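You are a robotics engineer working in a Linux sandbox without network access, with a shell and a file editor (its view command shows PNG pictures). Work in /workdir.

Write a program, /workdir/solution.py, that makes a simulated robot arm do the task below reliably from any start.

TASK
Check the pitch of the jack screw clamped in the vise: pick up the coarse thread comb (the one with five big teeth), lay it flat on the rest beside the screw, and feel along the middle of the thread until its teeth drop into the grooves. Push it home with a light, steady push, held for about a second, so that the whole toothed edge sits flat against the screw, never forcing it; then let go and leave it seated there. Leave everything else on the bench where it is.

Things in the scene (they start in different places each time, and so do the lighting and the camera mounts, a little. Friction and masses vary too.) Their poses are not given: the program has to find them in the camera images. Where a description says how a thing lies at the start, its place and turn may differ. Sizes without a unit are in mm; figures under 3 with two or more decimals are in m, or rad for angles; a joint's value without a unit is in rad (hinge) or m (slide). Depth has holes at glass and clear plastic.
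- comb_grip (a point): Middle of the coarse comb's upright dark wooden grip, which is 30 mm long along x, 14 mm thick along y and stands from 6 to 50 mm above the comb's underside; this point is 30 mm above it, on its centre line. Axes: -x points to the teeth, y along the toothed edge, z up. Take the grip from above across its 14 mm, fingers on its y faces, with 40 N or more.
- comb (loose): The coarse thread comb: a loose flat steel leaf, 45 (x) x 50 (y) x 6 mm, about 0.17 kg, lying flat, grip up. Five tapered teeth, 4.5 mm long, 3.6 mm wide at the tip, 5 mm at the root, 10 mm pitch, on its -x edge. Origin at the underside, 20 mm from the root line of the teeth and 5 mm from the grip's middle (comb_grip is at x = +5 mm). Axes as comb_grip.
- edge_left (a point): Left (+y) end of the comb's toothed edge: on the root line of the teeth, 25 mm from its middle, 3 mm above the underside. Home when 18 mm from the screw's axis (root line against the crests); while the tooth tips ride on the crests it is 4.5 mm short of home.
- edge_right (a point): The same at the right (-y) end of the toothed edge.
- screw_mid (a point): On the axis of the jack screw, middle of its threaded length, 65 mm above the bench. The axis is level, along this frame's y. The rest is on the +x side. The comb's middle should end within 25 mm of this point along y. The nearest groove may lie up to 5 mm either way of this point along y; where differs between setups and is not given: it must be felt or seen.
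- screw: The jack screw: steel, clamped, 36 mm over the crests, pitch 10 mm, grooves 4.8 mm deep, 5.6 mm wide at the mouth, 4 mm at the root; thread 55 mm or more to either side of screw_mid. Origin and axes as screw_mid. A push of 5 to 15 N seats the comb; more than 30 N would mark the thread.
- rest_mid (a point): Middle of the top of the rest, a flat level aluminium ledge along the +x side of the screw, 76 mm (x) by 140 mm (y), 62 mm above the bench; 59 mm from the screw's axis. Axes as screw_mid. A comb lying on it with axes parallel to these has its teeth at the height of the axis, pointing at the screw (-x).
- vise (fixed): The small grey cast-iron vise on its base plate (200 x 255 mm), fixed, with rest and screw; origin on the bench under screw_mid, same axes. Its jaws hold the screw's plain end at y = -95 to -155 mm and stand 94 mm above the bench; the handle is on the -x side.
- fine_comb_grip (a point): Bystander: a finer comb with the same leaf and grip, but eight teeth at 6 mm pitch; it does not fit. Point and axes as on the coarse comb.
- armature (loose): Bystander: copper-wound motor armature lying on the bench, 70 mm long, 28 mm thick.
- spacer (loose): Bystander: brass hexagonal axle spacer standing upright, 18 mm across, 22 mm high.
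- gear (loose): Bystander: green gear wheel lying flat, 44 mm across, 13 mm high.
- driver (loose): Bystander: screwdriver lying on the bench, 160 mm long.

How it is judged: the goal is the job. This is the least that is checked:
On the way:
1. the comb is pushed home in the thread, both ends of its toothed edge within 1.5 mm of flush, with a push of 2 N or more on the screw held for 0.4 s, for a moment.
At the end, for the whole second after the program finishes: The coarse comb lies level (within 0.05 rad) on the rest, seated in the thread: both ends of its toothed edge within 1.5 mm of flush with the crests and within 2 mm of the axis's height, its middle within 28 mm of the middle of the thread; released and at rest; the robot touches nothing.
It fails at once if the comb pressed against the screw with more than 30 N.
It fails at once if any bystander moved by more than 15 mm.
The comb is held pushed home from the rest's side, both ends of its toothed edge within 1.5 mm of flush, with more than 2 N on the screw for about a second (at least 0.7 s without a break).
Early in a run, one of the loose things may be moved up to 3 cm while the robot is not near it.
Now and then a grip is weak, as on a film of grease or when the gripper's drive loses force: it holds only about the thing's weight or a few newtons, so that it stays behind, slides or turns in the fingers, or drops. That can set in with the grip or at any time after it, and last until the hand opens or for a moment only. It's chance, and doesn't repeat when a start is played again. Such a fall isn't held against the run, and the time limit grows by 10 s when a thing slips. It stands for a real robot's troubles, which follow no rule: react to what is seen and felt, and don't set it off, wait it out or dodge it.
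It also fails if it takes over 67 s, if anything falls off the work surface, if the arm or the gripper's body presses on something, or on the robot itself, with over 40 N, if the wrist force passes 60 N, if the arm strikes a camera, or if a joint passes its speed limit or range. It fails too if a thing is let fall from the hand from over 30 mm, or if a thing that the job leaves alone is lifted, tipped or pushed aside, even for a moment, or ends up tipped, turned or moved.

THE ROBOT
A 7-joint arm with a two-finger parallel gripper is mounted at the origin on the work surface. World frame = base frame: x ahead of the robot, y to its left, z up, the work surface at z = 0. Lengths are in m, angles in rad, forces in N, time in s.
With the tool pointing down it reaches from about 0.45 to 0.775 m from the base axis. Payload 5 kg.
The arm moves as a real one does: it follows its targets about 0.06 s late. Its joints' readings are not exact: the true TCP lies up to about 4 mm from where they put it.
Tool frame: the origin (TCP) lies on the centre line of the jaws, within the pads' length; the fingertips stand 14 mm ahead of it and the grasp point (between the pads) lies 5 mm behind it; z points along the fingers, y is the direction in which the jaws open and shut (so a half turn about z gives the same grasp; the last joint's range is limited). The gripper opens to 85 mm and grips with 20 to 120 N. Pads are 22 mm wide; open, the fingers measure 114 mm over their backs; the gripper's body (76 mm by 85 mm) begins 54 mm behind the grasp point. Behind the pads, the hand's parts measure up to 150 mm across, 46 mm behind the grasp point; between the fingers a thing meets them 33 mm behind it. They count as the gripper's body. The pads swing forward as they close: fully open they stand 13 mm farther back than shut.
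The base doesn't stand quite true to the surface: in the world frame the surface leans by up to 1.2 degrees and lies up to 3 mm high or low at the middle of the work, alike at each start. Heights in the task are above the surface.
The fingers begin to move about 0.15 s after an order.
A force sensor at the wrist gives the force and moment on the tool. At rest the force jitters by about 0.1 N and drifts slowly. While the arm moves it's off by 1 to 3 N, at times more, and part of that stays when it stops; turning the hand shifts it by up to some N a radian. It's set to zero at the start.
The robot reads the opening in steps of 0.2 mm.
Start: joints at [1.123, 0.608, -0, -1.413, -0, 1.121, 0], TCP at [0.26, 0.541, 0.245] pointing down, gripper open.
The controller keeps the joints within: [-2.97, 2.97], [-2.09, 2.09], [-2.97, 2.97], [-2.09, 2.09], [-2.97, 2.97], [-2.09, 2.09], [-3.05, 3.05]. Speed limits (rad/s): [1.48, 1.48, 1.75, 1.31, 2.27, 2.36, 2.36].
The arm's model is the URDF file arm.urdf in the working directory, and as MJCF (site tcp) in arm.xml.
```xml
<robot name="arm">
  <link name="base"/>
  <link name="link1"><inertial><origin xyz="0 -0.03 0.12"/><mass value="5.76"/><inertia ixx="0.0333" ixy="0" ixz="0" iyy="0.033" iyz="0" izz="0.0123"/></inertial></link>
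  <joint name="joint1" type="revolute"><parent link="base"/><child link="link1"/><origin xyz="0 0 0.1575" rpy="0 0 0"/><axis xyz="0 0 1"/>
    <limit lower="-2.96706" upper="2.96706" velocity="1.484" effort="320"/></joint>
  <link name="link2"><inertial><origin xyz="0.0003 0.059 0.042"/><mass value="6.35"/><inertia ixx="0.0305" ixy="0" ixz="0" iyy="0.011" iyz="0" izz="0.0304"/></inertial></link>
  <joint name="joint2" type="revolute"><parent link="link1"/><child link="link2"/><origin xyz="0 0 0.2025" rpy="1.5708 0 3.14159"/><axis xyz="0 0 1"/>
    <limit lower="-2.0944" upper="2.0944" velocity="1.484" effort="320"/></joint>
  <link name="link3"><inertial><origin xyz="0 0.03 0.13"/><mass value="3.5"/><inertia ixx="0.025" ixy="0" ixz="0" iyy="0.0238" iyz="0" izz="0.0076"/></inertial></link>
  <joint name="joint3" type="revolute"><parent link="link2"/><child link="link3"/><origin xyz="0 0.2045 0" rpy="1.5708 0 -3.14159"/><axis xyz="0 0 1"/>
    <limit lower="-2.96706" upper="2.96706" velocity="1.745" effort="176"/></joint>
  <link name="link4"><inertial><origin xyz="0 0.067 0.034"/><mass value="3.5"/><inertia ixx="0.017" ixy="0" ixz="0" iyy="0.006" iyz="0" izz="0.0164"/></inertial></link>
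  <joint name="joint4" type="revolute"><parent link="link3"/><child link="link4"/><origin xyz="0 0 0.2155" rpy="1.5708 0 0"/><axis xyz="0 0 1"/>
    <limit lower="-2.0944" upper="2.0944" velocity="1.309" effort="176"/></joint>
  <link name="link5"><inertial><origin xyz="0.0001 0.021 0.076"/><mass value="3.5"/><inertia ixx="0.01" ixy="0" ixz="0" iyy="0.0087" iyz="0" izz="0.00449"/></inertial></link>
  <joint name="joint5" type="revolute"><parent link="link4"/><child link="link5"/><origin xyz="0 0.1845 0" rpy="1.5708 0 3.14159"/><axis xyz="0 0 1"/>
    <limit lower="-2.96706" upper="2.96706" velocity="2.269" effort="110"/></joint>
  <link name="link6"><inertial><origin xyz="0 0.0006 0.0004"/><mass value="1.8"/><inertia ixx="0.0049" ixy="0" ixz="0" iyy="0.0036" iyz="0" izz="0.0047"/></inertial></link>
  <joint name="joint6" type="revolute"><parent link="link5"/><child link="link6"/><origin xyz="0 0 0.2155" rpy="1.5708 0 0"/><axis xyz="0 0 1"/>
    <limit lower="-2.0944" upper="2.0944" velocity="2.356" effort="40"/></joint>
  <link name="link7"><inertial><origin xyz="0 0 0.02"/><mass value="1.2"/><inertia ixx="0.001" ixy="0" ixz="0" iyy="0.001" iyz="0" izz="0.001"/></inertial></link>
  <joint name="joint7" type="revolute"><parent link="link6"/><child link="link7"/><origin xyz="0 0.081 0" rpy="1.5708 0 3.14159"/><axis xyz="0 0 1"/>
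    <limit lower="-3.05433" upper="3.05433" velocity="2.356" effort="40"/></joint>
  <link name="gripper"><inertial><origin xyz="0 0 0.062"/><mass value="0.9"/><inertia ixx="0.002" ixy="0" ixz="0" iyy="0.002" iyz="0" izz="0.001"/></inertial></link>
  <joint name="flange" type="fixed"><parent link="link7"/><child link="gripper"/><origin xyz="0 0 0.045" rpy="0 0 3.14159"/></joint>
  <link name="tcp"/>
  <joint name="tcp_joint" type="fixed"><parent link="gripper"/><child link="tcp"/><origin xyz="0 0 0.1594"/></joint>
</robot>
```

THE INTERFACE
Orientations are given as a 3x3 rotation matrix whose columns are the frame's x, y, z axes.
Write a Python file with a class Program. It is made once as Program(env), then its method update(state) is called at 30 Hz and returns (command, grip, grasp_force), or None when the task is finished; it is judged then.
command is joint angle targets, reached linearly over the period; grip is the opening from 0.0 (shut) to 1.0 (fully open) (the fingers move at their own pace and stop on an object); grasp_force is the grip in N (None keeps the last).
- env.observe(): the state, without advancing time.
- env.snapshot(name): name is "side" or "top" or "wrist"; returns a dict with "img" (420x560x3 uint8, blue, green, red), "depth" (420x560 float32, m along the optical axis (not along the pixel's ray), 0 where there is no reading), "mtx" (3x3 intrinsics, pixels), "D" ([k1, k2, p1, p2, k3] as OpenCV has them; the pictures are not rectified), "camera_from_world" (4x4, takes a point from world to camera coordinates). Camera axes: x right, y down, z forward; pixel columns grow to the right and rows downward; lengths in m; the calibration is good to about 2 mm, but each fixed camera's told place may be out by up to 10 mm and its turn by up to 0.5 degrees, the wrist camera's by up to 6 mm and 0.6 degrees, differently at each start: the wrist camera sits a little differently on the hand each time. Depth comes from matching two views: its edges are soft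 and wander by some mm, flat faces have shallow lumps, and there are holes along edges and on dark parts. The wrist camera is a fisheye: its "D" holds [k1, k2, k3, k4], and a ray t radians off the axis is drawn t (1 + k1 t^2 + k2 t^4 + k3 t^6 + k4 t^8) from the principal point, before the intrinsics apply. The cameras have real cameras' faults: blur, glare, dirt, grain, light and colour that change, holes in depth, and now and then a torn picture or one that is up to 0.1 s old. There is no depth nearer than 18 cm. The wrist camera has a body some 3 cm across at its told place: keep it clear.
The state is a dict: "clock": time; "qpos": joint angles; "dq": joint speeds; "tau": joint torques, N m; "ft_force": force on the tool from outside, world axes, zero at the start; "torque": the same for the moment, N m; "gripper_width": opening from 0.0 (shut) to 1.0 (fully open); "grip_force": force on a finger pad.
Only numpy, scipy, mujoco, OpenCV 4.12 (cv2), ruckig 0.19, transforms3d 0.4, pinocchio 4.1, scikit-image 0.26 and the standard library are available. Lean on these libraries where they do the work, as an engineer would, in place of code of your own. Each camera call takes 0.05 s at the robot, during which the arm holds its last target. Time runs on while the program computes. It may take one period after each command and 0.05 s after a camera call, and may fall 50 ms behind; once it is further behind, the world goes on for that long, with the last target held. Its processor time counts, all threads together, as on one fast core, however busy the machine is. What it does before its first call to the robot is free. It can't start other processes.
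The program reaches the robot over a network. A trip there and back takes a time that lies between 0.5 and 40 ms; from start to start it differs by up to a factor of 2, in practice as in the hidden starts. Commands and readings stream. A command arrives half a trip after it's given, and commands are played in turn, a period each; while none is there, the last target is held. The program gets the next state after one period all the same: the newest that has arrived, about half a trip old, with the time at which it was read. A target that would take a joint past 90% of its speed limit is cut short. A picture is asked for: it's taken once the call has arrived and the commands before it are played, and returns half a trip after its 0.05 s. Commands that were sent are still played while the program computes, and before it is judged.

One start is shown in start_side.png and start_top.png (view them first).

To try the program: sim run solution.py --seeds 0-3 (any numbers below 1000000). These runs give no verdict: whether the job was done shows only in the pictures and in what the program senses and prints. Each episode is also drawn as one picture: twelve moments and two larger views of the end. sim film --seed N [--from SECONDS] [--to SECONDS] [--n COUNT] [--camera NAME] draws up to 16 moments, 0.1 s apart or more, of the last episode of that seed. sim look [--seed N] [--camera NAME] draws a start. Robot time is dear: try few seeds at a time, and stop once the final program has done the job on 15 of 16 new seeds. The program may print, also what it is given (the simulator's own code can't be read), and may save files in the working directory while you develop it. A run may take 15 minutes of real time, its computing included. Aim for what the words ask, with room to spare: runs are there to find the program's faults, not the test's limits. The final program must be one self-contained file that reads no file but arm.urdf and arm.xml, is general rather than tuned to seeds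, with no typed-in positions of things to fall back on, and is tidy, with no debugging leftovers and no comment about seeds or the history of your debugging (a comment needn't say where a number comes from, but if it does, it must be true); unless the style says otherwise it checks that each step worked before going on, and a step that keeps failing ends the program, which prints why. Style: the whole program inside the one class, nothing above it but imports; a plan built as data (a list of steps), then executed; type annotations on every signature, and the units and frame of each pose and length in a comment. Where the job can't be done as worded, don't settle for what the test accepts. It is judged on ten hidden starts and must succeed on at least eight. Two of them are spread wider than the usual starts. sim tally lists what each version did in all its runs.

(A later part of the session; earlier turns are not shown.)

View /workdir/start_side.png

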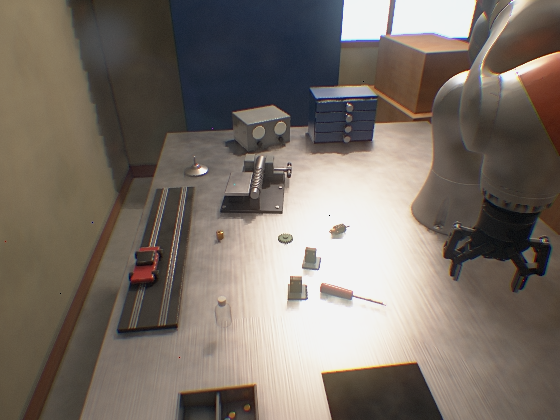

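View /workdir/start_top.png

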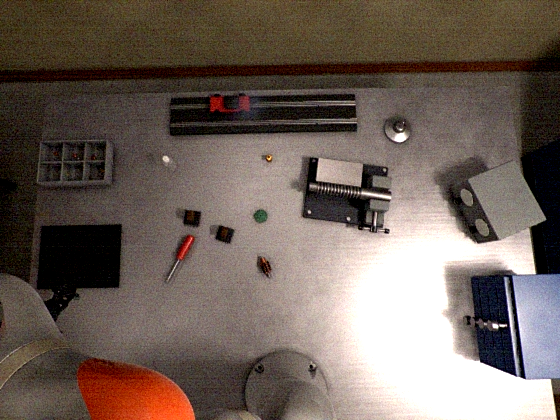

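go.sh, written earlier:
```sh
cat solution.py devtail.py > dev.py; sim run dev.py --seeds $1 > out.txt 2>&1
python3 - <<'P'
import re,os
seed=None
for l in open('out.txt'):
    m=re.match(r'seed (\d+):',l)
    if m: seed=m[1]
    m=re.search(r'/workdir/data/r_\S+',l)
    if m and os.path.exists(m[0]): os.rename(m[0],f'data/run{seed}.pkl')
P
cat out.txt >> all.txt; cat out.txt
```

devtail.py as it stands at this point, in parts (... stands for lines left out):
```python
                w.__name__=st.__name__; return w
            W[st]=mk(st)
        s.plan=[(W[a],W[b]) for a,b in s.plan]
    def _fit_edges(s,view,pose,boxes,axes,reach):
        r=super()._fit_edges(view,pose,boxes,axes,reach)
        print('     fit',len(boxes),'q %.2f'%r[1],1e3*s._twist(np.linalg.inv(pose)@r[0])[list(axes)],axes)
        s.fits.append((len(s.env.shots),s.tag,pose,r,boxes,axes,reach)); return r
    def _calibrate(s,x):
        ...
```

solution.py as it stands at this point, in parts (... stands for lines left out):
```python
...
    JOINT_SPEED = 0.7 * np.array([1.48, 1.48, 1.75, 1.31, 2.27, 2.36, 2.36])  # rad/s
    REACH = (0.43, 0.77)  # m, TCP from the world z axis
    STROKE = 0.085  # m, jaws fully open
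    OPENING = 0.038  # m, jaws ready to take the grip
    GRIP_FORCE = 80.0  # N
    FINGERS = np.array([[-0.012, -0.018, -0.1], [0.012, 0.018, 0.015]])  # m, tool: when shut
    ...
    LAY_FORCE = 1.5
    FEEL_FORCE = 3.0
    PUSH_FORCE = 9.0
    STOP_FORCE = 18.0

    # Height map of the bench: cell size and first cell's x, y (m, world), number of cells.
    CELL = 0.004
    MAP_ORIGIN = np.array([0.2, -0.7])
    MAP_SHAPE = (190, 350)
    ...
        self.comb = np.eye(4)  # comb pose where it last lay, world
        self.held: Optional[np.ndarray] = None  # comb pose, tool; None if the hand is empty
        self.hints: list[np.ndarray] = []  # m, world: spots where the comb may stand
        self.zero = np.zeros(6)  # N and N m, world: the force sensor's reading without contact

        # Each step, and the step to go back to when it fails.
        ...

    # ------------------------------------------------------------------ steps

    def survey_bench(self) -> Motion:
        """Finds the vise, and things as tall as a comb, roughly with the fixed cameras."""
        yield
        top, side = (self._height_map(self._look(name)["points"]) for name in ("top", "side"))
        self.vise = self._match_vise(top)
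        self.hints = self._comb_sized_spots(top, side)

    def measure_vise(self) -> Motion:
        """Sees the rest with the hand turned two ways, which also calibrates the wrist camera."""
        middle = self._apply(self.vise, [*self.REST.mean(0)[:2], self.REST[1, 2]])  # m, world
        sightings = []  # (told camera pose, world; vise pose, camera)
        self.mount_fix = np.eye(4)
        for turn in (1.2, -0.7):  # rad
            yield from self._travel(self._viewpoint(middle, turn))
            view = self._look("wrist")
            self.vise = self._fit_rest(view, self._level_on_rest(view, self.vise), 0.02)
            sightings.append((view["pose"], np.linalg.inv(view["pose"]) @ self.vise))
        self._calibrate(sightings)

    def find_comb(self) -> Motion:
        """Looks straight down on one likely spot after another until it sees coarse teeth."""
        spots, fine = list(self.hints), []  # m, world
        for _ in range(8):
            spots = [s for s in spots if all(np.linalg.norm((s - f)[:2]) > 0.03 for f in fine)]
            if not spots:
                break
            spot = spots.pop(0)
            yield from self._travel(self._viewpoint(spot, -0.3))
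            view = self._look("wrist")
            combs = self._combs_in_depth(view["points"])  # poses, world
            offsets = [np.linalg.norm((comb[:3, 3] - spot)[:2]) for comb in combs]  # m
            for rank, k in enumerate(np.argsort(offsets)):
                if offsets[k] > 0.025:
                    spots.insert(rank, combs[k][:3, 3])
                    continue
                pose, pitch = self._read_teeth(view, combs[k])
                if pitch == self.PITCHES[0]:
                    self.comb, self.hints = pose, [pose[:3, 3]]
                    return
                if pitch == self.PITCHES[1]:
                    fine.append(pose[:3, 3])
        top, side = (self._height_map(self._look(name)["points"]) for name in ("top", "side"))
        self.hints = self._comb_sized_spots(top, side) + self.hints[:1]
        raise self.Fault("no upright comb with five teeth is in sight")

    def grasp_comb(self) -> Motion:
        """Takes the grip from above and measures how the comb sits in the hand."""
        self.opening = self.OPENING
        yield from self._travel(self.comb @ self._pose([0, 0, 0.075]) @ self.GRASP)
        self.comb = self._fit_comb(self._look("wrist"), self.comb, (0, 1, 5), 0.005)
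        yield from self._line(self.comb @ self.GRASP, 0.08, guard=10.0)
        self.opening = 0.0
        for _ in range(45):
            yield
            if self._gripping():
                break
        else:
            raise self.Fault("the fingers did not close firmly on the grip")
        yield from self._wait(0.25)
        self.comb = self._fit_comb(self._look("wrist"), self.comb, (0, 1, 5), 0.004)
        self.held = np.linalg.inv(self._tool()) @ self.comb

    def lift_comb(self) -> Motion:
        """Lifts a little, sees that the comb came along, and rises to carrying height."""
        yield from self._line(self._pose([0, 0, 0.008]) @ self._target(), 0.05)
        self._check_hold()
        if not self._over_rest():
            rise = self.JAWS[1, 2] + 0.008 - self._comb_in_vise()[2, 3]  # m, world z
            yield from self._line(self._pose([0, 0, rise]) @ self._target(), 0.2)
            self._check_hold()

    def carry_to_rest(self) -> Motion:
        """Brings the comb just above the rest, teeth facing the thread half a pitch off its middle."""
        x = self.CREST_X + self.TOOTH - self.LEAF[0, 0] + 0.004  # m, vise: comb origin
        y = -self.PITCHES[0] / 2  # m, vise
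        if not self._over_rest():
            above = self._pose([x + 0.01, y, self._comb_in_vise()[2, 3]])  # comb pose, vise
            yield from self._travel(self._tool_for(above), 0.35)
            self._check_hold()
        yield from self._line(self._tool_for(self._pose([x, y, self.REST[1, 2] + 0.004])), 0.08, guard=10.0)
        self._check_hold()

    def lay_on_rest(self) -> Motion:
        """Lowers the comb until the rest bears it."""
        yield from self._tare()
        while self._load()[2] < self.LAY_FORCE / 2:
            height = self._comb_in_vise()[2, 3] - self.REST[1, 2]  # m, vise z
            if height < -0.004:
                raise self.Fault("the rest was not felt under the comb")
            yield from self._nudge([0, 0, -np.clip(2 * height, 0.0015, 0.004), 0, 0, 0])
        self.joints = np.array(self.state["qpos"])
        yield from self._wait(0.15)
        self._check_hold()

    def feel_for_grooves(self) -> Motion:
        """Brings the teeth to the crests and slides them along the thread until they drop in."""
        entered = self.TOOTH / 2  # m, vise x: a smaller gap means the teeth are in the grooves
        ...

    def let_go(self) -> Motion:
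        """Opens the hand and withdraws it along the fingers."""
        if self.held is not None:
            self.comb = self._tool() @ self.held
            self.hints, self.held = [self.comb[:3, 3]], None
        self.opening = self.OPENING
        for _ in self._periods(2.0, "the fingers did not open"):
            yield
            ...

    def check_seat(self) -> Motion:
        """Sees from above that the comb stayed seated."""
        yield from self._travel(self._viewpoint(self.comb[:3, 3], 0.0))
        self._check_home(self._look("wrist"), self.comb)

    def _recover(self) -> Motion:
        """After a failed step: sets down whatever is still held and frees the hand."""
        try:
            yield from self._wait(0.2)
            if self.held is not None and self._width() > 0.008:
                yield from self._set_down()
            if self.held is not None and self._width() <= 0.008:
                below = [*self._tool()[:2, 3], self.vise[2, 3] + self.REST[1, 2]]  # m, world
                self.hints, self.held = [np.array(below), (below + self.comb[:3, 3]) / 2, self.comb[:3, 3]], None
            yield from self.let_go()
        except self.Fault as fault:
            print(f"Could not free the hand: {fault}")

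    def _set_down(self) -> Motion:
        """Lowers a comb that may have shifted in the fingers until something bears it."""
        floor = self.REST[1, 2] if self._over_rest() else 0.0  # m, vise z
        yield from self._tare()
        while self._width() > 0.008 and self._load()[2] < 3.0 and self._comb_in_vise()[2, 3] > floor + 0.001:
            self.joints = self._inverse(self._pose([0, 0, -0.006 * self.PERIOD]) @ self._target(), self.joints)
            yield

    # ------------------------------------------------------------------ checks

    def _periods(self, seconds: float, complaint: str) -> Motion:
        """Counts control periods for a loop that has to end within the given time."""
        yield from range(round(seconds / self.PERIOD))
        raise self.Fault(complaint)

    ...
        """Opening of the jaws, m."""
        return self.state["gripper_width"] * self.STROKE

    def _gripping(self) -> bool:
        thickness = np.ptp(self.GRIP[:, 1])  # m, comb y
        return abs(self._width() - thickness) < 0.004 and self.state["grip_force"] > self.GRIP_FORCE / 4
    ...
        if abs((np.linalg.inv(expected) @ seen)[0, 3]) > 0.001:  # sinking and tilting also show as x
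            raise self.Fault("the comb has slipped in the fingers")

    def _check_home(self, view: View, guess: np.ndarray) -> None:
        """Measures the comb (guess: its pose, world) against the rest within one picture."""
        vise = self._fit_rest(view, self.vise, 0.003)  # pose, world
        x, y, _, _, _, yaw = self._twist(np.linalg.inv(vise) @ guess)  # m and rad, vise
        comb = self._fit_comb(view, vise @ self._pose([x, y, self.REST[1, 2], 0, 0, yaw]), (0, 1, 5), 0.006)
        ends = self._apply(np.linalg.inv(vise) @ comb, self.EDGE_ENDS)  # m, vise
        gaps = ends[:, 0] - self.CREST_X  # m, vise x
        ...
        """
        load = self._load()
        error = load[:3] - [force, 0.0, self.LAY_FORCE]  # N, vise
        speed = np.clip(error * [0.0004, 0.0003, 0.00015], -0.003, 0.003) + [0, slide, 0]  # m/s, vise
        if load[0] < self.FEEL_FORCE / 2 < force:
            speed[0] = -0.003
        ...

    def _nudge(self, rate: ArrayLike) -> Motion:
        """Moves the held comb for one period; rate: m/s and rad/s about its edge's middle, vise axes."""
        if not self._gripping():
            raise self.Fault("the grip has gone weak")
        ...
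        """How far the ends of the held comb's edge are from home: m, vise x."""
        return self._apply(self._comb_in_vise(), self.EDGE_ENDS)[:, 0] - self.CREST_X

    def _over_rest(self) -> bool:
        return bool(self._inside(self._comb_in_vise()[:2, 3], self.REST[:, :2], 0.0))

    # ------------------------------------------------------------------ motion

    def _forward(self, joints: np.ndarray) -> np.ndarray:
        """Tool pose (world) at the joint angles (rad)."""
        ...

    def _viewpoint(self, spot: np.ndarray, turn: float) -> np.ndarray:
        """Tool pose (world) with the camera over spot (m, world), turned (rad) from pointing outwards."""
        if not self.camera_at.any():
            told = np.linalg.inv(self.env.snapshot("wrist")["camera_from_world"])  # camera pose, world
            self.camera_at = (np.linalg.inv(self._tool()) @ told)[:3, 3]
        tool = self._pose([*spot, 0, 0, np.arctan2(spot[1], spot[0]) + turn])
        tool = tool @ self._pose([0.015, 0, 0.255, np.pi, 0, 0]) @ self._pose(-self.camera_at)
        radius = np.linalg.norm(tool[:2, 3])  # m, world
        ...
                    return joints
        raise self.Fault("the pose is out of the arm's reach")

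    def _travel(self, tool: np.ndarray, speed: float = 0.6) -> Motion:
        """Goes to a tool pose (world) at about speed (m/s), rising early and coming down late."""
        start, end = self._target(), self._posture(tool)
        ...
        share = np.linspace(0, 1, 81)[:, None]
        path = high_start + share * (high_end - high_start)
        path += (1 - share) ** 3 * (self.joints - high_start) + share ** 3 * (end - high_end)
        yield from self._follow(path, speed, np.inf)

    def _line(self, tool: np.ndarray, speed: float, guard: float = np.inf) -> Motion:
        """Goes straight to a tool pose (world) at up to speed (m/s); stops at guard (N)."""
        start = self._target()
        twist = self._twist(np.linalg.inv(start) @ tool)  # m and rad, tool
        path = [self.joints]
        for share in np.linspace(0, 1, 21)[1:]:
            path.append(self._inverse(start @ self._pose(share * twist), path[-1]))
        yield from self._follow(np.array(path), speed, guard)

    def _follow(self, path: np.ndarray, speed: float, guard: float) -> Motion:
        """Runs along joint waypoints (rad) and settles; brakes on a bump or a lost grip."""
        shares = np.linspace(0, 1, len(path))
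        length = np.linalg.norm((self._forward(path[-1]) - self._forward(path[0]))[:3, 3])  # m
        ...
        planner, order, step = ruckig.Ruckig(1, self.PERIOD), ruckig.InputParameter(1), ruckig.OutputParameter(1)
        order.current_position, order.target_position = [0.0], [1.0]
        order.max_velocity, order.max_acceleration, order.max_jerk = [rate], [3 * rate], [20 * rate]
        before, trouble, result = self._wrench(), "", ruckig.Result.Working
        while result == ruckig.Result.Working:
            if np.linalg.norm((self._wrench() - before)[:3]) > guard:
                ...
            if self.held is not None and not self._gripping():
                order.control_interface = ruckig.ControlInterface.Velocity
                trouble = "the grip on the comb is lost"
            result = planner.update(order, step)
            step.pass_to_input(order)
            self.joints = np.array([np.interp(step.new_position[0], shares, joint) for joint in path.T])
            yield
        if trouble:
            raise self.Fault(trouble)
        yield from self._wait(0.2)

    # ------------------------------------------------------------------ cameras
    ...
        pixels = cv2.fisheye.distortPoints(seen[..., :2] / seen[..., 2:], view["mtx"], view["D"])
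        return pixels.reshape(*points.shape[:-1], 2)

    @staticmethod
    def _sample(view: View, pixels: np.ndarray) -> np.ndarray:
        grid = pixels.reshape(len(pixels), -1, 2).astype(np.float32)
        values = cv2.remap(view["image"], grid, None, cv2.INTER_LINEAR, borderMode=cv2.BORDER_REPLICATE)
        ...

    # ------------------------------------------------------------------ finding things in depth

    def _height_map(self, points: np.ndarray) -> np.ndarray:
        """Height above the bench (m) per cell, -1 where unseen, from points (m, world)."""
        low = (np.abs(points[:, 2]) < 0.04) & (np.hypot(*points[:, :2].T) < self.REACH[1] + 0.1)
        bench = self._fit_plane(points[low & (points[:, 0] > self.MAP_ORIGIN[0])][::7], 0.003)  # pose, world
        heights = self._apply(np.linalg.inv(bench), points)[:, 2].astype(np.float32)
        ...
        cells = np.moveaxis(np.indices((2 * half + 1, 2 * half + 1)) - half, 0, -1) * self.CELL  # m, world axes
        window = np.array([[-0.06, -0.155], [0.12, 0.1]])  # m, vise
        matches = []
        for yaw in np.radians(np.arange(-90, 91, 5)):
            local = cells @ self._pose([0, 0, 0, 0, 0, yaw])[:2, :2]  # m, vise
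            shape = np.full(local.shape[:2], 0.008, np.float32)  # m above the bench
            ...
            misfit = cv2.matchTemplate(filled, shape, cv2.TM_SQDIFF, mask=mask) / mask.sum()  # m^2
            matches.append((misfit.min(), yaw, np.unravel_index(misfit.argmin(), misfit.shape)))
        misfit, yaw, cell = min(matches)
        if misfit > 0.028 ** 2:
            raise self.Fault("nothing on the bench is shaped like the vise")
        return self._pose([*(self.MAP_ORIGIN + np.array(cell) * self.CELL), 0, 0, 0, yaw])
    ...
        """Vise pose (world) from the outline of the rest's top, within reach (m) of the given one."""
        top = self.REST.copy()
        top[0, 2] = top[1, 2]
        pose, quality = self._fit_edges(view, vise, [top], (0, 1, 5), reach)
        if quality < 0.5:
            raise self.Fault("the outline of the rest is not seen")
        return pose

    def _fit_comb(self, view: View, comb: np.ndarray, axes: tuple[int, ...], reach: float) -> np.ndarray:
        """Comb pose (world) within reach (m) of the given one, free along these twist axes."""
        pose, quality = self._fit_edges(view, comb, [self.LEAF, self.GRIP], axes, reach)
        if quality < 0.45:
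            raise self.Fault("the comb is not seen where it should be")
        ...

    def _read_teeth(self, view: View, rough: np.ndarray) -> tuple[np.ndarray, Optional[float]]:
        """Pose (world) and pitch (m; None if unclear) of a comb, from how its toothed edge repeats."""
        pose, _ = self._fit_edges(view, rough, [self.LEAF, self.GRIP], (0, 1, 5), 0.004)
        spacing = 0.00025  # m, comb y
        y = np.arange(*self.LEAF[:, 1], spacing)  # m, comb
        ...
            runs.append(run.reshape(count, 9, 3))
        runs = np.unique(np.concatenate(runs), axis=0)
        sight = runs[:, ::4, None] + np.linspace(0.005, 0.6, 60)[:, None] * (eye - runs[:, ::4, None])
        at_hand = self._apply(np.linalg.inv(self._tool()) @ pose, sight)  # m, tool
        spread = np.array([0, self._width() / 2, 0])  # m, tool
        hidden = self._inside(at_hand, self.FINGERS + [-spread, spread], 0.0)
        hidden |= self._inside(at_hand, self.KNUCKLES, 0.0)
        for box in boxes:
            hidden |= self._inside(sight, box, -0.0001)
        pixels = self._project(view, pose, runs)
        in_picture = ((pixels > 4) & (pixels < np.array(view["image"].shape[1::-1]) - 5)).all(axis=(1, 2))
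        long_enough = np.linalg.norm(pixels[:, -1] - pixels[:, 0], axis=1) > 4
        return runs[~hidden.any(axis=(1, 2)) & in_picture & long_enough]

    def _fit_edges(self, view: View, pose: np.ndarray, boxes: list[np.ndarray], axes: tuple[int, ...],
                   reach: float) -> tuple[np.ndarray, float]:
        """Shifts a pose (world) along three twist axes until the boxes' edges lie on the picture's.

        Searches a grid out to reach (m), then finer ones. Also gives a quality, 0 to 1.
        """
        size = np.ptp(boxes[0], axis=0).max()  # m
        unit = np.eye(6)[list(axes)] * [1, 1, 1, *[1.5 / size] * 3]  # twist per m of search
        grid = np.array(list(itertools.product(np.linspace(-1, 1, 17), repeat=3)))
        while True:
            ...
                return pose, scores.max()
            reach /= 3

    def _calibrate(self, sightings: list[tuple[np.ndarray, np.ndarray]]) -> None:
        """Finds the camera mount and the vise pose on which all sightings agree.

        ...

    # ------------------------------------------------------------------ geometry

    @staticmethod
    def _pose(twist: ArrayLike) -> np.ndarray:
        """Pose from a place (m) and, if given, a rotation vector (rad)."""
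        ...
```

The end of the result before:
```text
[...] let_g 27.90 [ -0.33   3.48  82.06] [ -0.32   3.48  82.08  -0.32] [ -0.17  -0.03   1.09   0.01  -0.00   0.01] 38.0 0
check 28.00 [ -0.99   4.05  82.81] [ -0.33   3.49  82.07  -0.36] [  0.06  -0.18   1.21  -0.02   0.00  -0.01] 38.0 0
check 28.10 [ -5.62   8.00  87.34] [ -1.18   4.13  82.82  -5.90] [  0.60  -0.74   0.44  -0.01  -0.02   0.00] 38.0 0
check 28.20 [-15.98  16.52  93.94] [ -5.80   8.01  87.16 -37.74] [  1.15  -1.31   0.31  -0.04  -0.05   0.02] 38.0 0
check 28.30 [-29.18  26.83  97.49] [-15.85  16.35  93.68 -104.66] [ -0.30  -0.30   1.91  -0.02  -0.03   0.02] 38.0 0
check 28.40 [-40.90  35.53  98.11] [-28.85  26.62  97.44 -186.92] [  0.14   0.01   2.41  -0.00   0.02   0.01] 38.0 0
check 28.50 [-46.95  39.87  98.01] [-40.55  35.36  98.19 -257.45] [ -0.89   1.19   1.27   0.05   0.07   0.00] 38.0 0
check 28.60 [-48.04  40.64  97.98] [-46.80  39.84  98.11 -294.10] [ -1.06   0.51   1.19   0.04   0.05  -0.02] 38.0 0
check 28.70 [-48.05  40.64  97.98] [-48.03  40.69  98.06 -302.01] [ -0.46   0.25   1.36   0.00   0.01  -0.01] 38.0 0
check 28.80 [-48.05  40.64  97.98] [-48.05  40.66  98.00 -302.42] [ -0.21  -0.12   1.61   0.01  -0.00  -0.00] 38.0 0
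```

View /workdir/pics/film_9_3.png

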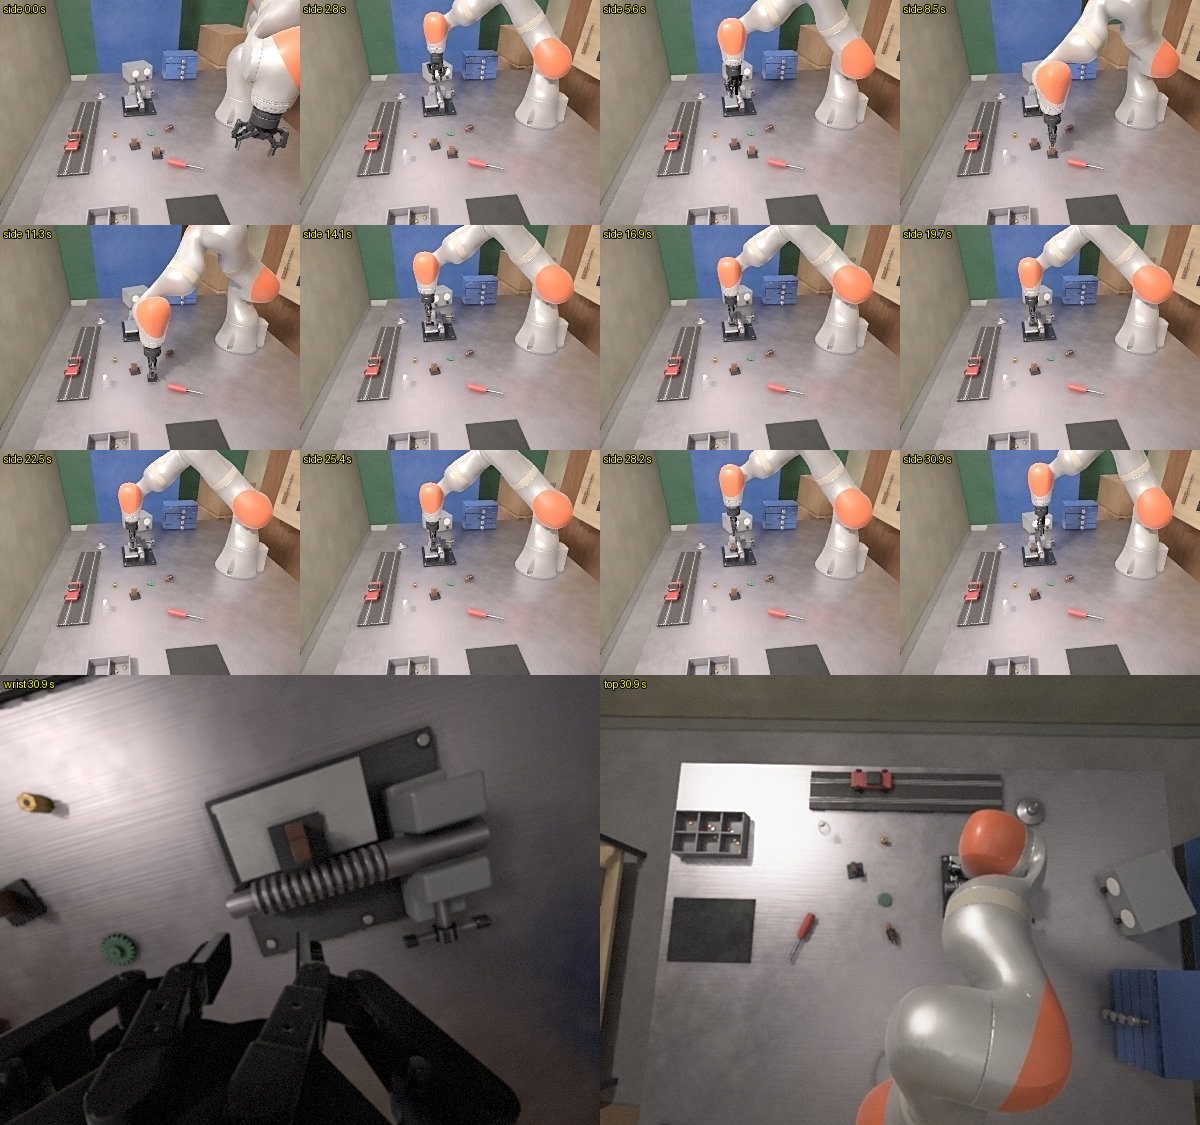

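```bash
cd /workdir; python3 - <<'E'
s=open('solution.py').read()
def rep(a,b):
    global s
    assert s.count(a)==1,a
    s=s.replace(a,b)
def blk(a,b,new):
    global s
    i=s.index(a); j=s.index(b,i); s=s[:i]+new+s[j:]
blk('    def survey_bench','    def measure_vise','''    def survey_bench(self) -> Motion:
        """Finds the vise, and things as tall as a comb, roughly with the fixed cameras."""
        yield
        told = np.linalg.inv(self.env.snapshot("wrist")["camera_from_world"])  # camera pose, world
        self.camera_at = (np.linalg.inv(self._tool()) @ told)[:3, 3]
        top, side = self._height_map("top"), self._height_map("side")
        self.vise = self._match_vise(top)
        self.hints = self._comb_sized_spots(top, side)

''')
blk('    def find_comb','    def feel_for_grooves','''    def find_comb(self) -> Motion:
        """Looks straight down on one likely spot after another until it sees coarse teeth."""
        spots, fine = list(self.hints), []  # m, world
        for _ in range(7):
            spots = [s for s in spots if all(np.linalg.norm((s - f)[:2]) > 0.03 for f in fine)]
            if not spots:
                break
            spot = spots.pop(0)
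            yield from self._travel(self._viewpoint(spot, self.view_turn))
            view = self._look("wrist")
            combs = self._combs_in_depth(view["points"])  # poses, world
            offsets = [np.linalg.norm((comb[:3, 3] - spot)[:2]) for comb in combs]  # m, world
            unread = []  # m, world
            for k in np.argsort(offsets):
                pose, pitch = self._read_teeth(view, combs[k]) if offsets[k] < 0.025 else (combs[k], None)
                if pitch == self.PITCHES[0]:
                    self.comb, self.hints = pose, [pose[:3, 3]]
                    self._check_room(view)
                    return
                (unread if pitch is None else fine).append(pose[:3, 3])
                if pitch is None and offsets[k] < 0.025:
                    self.view_turn = 0.6 - self.view_turn
            spots = unread + spots
        self.hints = self._comb_sized_spots(self._height_map("top"), self._height_map("side")) + self.hints[:1]
        raise self.Fault("no upright comb with five teeth is in sight")

    def grasp_comb(self) -> Motion:
        """Takes the grip from above and measures how the comb sits in the hand."""
        yield from self._travel(self.comb @ self._pose([0, 0, 0.08]) @ self.GRASP)
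        view = self._look("wrist")
        self.comb = self._fit_comb(view, self.comb, 0.004)
        self._check_grip_below(view)
        yield from self._line(self.comb @ self.GRASP, 0.08, self._hand_is_free)
        self.opening = 0.0
        for _ in self._periods(1.0, "the fingers did not close firmly on the grip"):
            yield
            if self._grip_is_firm():
                break
        yield from self._wait(0.25)
        self.comb = self._fit_comb(self._look("wrist"), self.comb, 0.003)
        self.held = np.linalg.inv(self._tool()) @ self.comb

    def lift_comb(self) -> Motion:
        """Lifts a little, sees that the comb came along, and rises clear of the vise."""
        yield from self._line(self._pose([0, 0, 0.008]) @ self._target(), 0.02, self._grip_is_firm)
        self._check_hold(self._look("wrist"))
        rise = self.JAWS[1, 2] + 0.008 - self._comb_in_vise()[2, 3]  # m, world z
        yield from self._line(self._pose([0, 0, rise]) @ self._target(), 0.15, self._grip_is_firm)
        self._check_hold(self._look("wrist"))

    def carry_to_rest(self) -> Motion:
        """Brings the comb just above the rest, teeth facing the thread half a pitch off its middle."""
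        x = self.CREST_X + 0.004 + self.TOOTH - self.LEAF[0, 0]  # m, vise: comb origin
        y = -self.PITCHES[0] / 2  # m, vise
        high = self._pose([self.REST[:, 0].mean(), y, self._comb_in_vise()[2, 3]])  # comb pose, vise
        low = self._pose([x, y, self.REST[1, 2] + 0.005])  # comb pose, vise
        yield from self._travel(self._tool_for(high), 0.35, self._comb_is_in_hand)
        self._check_hold(self._look("wrist"))
        yield from self._line(self._tool_for(low), 0.04, self._grip_is_firm, self._hand_is_free)
        self._check_hold(self._look("wrist"))

    def lay_on_rest(self) -> Motion:
        """Lowers the comb until the rest bears it."""
        yield from self._tare()
        borne = 0.0  # s
        for _ in self._periods(5.0, "the rest was not felt under the comb"):
            excess = self._load()[2] - self.LAY_FORCE  # N, vise z
            height = self._comb_in_vise()[2, 3] - self.REST[1, 2]  # m, vise z
            borne = borne + self.PERIOD if excess > -self.LAY_FORCE / 2 else 0.0
            if borne > 0.25:
                break
            speed = excess * self.GIVE[2] if borne else -np.clip(2 * height, 0.0012, 0.004)  # m/s, vise z
            yield from self._nudge([0, 0, speed, 0, 0, 0])
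        self._check_hold(self._look("wrist"))

''')
rep('''        self._check_hold()
        self._check_home(self._look("wrist"), self._tool() @ self.held)
        for _ in range(15):
''','''        view = self._look("wrist")
        self._check_hold(view)
        self._check_home(view, self._tool() @ self.held)
        for _ in self._wait(0.6):
''')
rep("        yield from self._travel(self._viewpoint(self.comb[:3, 3], 0.0))\n","        yield from self._travel(self._viewpoint(self.comb[:3, 3], self.view_turn))\n")
rep('''        if self.held is not None:
            self.comb = self._tool() @ self.held
            self.hints, self.held = [self.comb[:3, 3]], None
''','''        if self.held is not None:
            taken_at, self.comb, self.held = self.comb[:3, 3], self._tool() @ self.held, None
            self.hints = list(np.linspace(self.comb[:3, 3], taken_at, 3))
''')
blk('    def _recover','    # ------------------------------------------------------------------ checks','''    def _recover(self) -> Motion:
        """After a failed step: sets down whatever is still held and frees the hand."""
        yield from self._wait(0.2)
        for action in (self._set_down, self.let_go):
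            try:
                yield from action()
            except self.Fault as fault:
                print(f"While freeing the hand: {fault}")

    def _set_down(self) -> Motion:
        """Lowers a comb that may have sunk in the fingers until the rest, or its old place, bears it."""
        if self.held is None or not self._comb_is_in_hand():
            return
        place = self._comb_in_vise()[:3, 3]  # m, vise
        over_rest = self._inside(place[:2], self.REST[:, :2], 0.0)
        floor = self.REST[1, 2] if over_rest else (np.linalg.inv(self.vise) @ self.comb)[2, 3]  # m, vise z
        surely_free = place[2] - floor - np.ptp(self.GRIP[:, 2])  # m, vise z
        if surely_free > 0:
            yield from self._line(self._pose([0, 0, -surely_free]) @ self._target(), 0.12, self._comb_is_in_hand)
        yield from self._tare()
        while self._comb_is_in_hand() and self._load()[2] < 1.2 and self._comb_in_vise()[2, 3] > floor + 0.001:
            self.joints = self._inverse(self._pose([0, 0, -0.007 * self.PERIOD]) @ self._target(), self.joints)
            yield
        self.joints = np.array(self.state["qpos"])

''')
blk('    def _gripping','    def _check_home','''    def _comb_is_in_hand(self) -> bool:
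        return abs(self._width() - np.ptp(self.GRIP[:, 1])) < 0.005

    def _grip_is_firm(self) -> bool:
        return self._comb_is_in_hand() and self.state["grip_force"] > self.GRIP_FORCE / 2

    def _hand_is_free(self) -> bool:
        return np.linalg.norm(self.state["ft_force"]) < self.BUMP_FORCE

    def _check_room(self, view: View) -> None:
        """Sees that nothing stands where the hand will be when it takes the comb."""
        points = self._apply(np.linalg.inv(self.comb @ self.GRASP), view["points"])  # m, tool at the grasp
        beside_grip = points[np.abs(points[:, 1]) > self.OPENING / 2]
        if self._in_hand(beside_grip, -0.003).sum() > 40:
            raise self.Fault("there is no room for the fingers beside the comb")

    def _check_grip_below(self, view: View) -> None:
        """Sees in depth that the grip's top is where the comb's pose puts it."""
        points = self._apply(np.linalg.inv(self.comb), view["points"])  # m, comb
        tall = points[self._inside(points, self.GRIP, 0.012) & (points[:, 2] > self.GRIP[1, 2] - 0.005)]
        if len(tall) < 40 or self._inside(tall, self.GRIP, 0.0025).mean() < 0.9:
            raise self.Fault("the comb has moved")

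    def _check_hold(self, view: View) -> None:
        """Feels and sees that the comb still sits in the hand as it was taken."""
        if not self._grip_is_firm():
            raise self.Fault("the grip has gone weak")
        expected = self._tool() @ self.held  # comb pose, world
        shift = np.linalg.inv(expected) @ self._fit_comb(view, expected, 0.004)  # pose, comb
        if abs(shift[0, 3]) > 0.001:  # seen aslant, sinking and tilting show along x too
            raise self.Fault("the comb has slipped in the fingers")

''')
s=s.replace("self._gripping()","self._grip_is_firm()")
rep("yaw]), (0, 1, 5), 0.006)","yaw]), 0.006)")
rep("error * [0.0004, 0.0003, 0.00015]","error * self.GIVE")
rep("    STOP_FORCE = 18.0\n","    STOP_FORCE = 18.0\n    BUMP_FORCE = 8.0\n    GIVE = np.array([0.0004, 0.0003, 0.00015])  # m/s per N of force error, vise axes\n")
blk('\n    def _over_rest','\n    # ------------------------------------------------------------------ motion','')
blk('        if not self.camera_at.any():','        tool = self._pose([*spot','')
rep("        self.zero = np.zeros(6)","        self.view_turn = -0.3  # rad about world z: the hand's turn from outwards for reading teeth\n        self.zero = np.zeros(6)")
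rep("OPENING = 0.038","OPENING = 0.034")
rep("speed: float = 0.6) -> Motion","speed: float = 0.6, *conditions: Callable[[], bool]) -> Motion")
rep("self._follow(path, speed, np.inf)","self._follow(path, speed, *conditions)")
rep("speed: float, guard: float = np.inf) -> Motion","speed: float, *conditions: Callable[[], bool]) -> Motion")
rep(" (m/s); stops at guard (N)."," (m/s).")
rep("self._follow(np.array(path), speed, guard)","self._follow(np.array(path), speed, *conditions)")
rep('''speed: float, guard: float) -> Motion:
        """Runs along joint waypoints (rad) and settles; brakes on a bump or a lost grip."""''','''speed: float, *conditions: Callable[[], bool]) -> Motion:
        """Runs along joint waypoints (rad) at speed (m/s) and settles; brakes if a condition fails."""''')
blk('        before, trouble, result','            result = planner','''        broken, result = [], ruckig.Result.Working
        while result == ruckig.Result.Working:
            broken = broken or [condition for condition in conditions if not condition()]
            if broken:
                order.control_interface = ruckig.ControlInterface.Velocity
                order.max_acceleration, order.max_jerk = [8 * rate], [150 * rate]
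''')
rep('''        if trouble:
            raise self.Fault(trouble)
''','''        if broken:
            raise self.Fault("stopped, as it no longer holds that the" + broken[0].__name__.replace("_", " "))
''')
rep('''    def _height_map(self, points: np.ndarray) -> np.ndarray:
        """Height above the bench (m) per cell, -1 where unseen, from points (m, world)."""
''','''    def _height_map(self, camera: str) -> np.ndarray:
        """Height above the bench (m) per cell as a fixed camera sees it, -1 where unseen."""
        points = self._look(camera)["points"]  # m, world
''')
rep("np.arange(-90, 91, 5)","np.arange(-180, 180, 5)")
rep("[top], (0, 1, 5), reach)","[top], reach)")
rep("comb: np.ndarray, axes: tuple[int, ...], reach","comb: np.ndarray, reach")
rep("of the given one, free along these twist axes.","of the given one, from the edges of leaf and grip.")
rep("[self.LEAF, self.GRIP], axes, reach)","[self.LEAF, self.GRIP], reach)")
rep("[self.LEAF, self.GRIP], (0, 1, 5), 0.004)","[self.LEAF, self.GRIP], 0.004)")
rep('''boxes: list[np.ndarray], axes: tuple[int, ...],
''','''boxes: list[np.ndarray],
''')
rep("Shifts a pose (world) along three twist axes until","Slides and turns a pose (world) in its own xy plane until")
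rep("unit = np.eye(6)[list(axes)] * [1, 1, 1, *[1.5 / size] * 3]","unit = np.diag([1, 1, 0, 0, 0, 1.5 / size])[[0, 1, 5]]")
blk('        at_hand = self._apply','        for box in boxes:\n            hidden','''        hidden = self._in_hand(self._apply(np.linalg.inv(self._tool()) @ pose, sight), 0.0)
''')
rep('''    @staticmethod
    def _pose(''','''    def _in_hand(self, points: np.ndarray, margin: float) -> np.ndarray:
        """Which points (m, tool) lie within margin (m) of the fingers or their knuckles."""
        spread = np.array([0, self._width() / 2, 0])  # m, tool
        fingers = self.FINGERS + [-spread, spread]  # m, tool
        return self._inside(points, fingers, margin) | self._inside(points, self.KNUCKLES, margin)

    @staticmethod
    def _pose(''')
rep('''        if misfit > 0.028 ** 2:''','''        if getattr(self,"dbg",0): print("     misfit",misfit**.5,sorted(m[0]**.5 for m in matches if abs(m[1]-yaw)>.4)[0])
        if misfit > 0.028 ** 2:''')
open('solution.py','w').write(s)
d=open('devtail.py').read()
d=d.replace("boxes,axes,reach","boxes,reach").replace("[list(axes)],axes","[[0,1,5]]").replace("TRIES=1","TRIES=2")
d=d.replace("    def _calibrate","    def _tare(s):\n        print('     held',1e3*s._twist(s.GRASP@s.held)); yield from super()._tare()\n    def _calibrate")
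open('devtail.py','w').write(d)
E
bash go.sh 0-2
```

```text
seed 0: ran (35.78 s, 1.0 s of it while the program computed)
  peaks (forces smoothed over 0.04 s; joint_speed as a share of its limit): {'wrist_N': 9.57, 'joint_speed': 0.7}
  printed:
    [0.0] survey_bench
         misfit 0.015388589 0.029055964
    [0.0] measure_vise
         fit 1 q 0.92 [ -6.63  -8.52 -30.75]
         fit 1 q 0.94 [-4.44  5.19 -0.  ]
         fix [-3.18 -3.4  -0.93  1.98  8.58  2.49] vise [ 504.14  -42.41    5.75    0.8     1.83 -292.72]
    [5.1] find_comb
         ends 0 315 [0.03 0.01]
         fit 2 q 0.71 [-0.83 -0.67  0.  ]
         teeth [-0.2   0.36]
         ends 284 8 [0.01 0.03]
         fit 2 q 0.74 [ 0.5  -0.83 15.  ]
         teeth [ 0.89 -0.24]
    [8.0] grasp_comb
         fit 2 q 0.73 [ 0.16 -0.34 -5.  ]
         fit 2 q 0.52 [-3.12  0.75 -0.  ]
    [11.9] lift_comb
         fit 2 q 0.51 [-0.  0. -0.]
         fit 2 q 0.53 [ 2.83 -1.28 10.  ]
    14.7 s: lift_comb failed: the comb has slipped in the fingers
         held [-3.17  0.61 -0.16 -0.29  0.08  0.  ]
    [24.3] find_comb
         ends 257 1 [0.01 0.03]
         fit 2 q 0.74 [  0.16  -0.67 -15.  ]
         teeth [ 0.87 -0.23]
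    [25.5] grasp_comb
         fit 2 q 0.69 [ -0.5   -0.17 -15.  ]
         fit 2 q 0.49 [-2.63  0.46 -5.  ]
    [29.5] lift_comb
         fit 2 q 0.51 [ 2.15 -0.62 -0.  ]
    30.8 s: lift_comb failed: the comb has slipped in the fingers
         held [-2.67  0.31 -0.15 -0.29  0.08 -4.99]
    Giving up: lift_comb keeps failing: the comb has slipped in the fingers
    /workdir/data/r_504_42.pkl
seed 1: ran (38.08 s, 1.1 s of it while the program computed)
  peaks (forces smoothed over 0.04 s; joint_speed as a share of its limit): {'wrist_N': 5.73, 'joint_speed': 0.7}
  printed:
    [0.0] survey_bench
         misfit 0.01536914 0.02777191
    [0.0] measure_vise
         fit 1 q 0.93 [ -1.41 -13.86   2.98]
         fit 1 q 0.94 [7.41 3.98 1.98]
         fix [ 3.63 -2.62 -0.72  2.41  1.45  0.24] vise [ 591.29 -149.      2.91    1.41    0.95  265.91]
    [5.2] find_comb
         ends 0 453 [0.01 0.03]
         ends 0 427 [0.01 0.03]
         fit 2 q 0.71 [-0.67  0.67  0.  ]
         teeth [ 0.25 -0.12]
    [7.5] grasp_comb
         fit 2 q 0.63 [0.17 0.33 0.  ]
         fit 2 q 0.59 [0.42 0.54 1.25]
    [12.3] lift_comb
         fit 2 q 0.55 [-0.17 -0.83 10.  ]
         fit 2 q 0.61 [-0.17 -0.67  5.  ]
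    [15.1] carry_to_rest
         fit 2 q 0.57 [-0.12 -1.72  6.67]
         fit 2 q 0.60 [-2.01 -0.67 15.  ]
    18.7 s: carry_to_rest failed: the comb has slipped in the fingers
         held [ 0.44  0.67 -0.15  0.27 -0.05  1.25]
    [21.5] find_comb
         ends 0 446 [0.03 0.01]
         fit 2 q 0.72 [-0.67  0.   10.  ]
         teeth [ 0.75 -0.22]
    [22.7] grasp_comb
         fit 2 q 0.69 [ -0.67   0.32 -10.  ]
         fit 2 q 0.57 [-1.26 -0.13 22.5 ]
    [26.6] lift_comb
    26.9 s: lift_comb failed: stopped, as it no longer holds that the grip is firm
         held [-1.35 -0.06 -0.13  0.14  0.24 22.52]
    [28.8] find_comb
         ends 0 423 [0.03 0.01]
         fit 2 q 0.69 [-0.33 -0.16 10.  ]
         teeth [ 0.79 -0.24]
    [30.0] grasp_comb
         fit 2 q 0.70 [-0.17  0.16 15.  ]
         fit 2 q 0.57 [-1.62 -0.13 18.75]
    [34.0] lift_comb
    34.2 s: lift_comb failed: stopped, as it no longer holds that the grip is firm
         held [-1.69 -0.09 -0.08  0.08  0.17 18.76]
    Giving up: lift_comb keeps failing: stopped, as it no longer holds that the grip is firm
    /workdir/data/r_591_149.pkl
seed 2: ran (31.76 s, 1.08 s of it while the program computed)
  peaks (forces smoothed over 0.04 s; joint_speed as a share of its limit): {'wrist_N': 8.81, 'joint_speed': 0.7}
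  printed:
    [0.0] survey_bench
         misfit 0.014953632 0.027992627
    [0.0] measure_vise
         fit 1 q 0.93 [-8.17 -8.82  7.94]
         fit 1 q 0.93 [-3.61  8.06 -0.  ]
         fix [-1.13 -4.52 -1.24  1.27 -3.07 -0.8 ] vise [ 428.01 -229.6     0.99   -1.26    2.49 -253.91]
    [5.5] find_comb
         ends 0 161 [0.03 0.01]
         fit 2 q 0.77 [ 0.16 -0.84 15.  ]
         teeth [-0.23  0.41]
         ends 236 0 [0.01 0.03]
         fit 2 q 0.71 [ 0.66 -0.66  0.  ]
         teeth [ 0.62 -0.15]
    [8.6] grasp_comb
         fit 2 q 0.70 [-0.22  0.72 -3.33]
         fit 2 q 0.52 [-0.17 -0.75  7.5 ]
    [12.3] lift_comb
         fit 2 q 0.56 [  0.28   0.89 -16.67]
         fit 2 q 0.60 [ 0.    0.89 -0.  ]
    [15.1] carry_to_rest
         fit 2 q 0.59 [ -0.     1.06 -10.  ]
         fit 2 q 0.55 [-0.11  0.94 -3.33]
    [19.2] lay_on_rest
         held [-0.26 -0.78 -0.13 -0.09  0.19  7.51]
         fit 2 q 0.55 [-0.06  0.94 -5.  ]
    [21.6] feel_for_grooves
    [24.0] push_home
         fit 2 q 0.52 [  0.11   1.11 -15.  ]
         fit 1 q 0.83 [-0.25  0.38  4.02]
         fit 2 q 0.53 [  0.08   1.08 -12.5 ]
    Edge ends [ 0.1 -0.3] mm from flush, -4.2 mm along the thread.
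    [27.1] let_go
    [28.6] check_seat
         fit 1 q 0.87 [ 0.25 -0.38 -1.34]
         fit 2 q 0.69 [  0.5   -0.16 -17.5 ]
    Edge ends [ 0.3 -0.1] mm from flush, -4.5 mm along the thread.
    Done: the coarse comb is seated in the thread.
    /workdir/data/r_428_230.pkl
seed 0 drawn, picture: /workdir/pics/film_12_0.png
seed 1 drawn, picture: /workdir/pics/film_12_1.png
seed 2 drawn, picture: /workdir/pics/film_12_2.png
3 run
```

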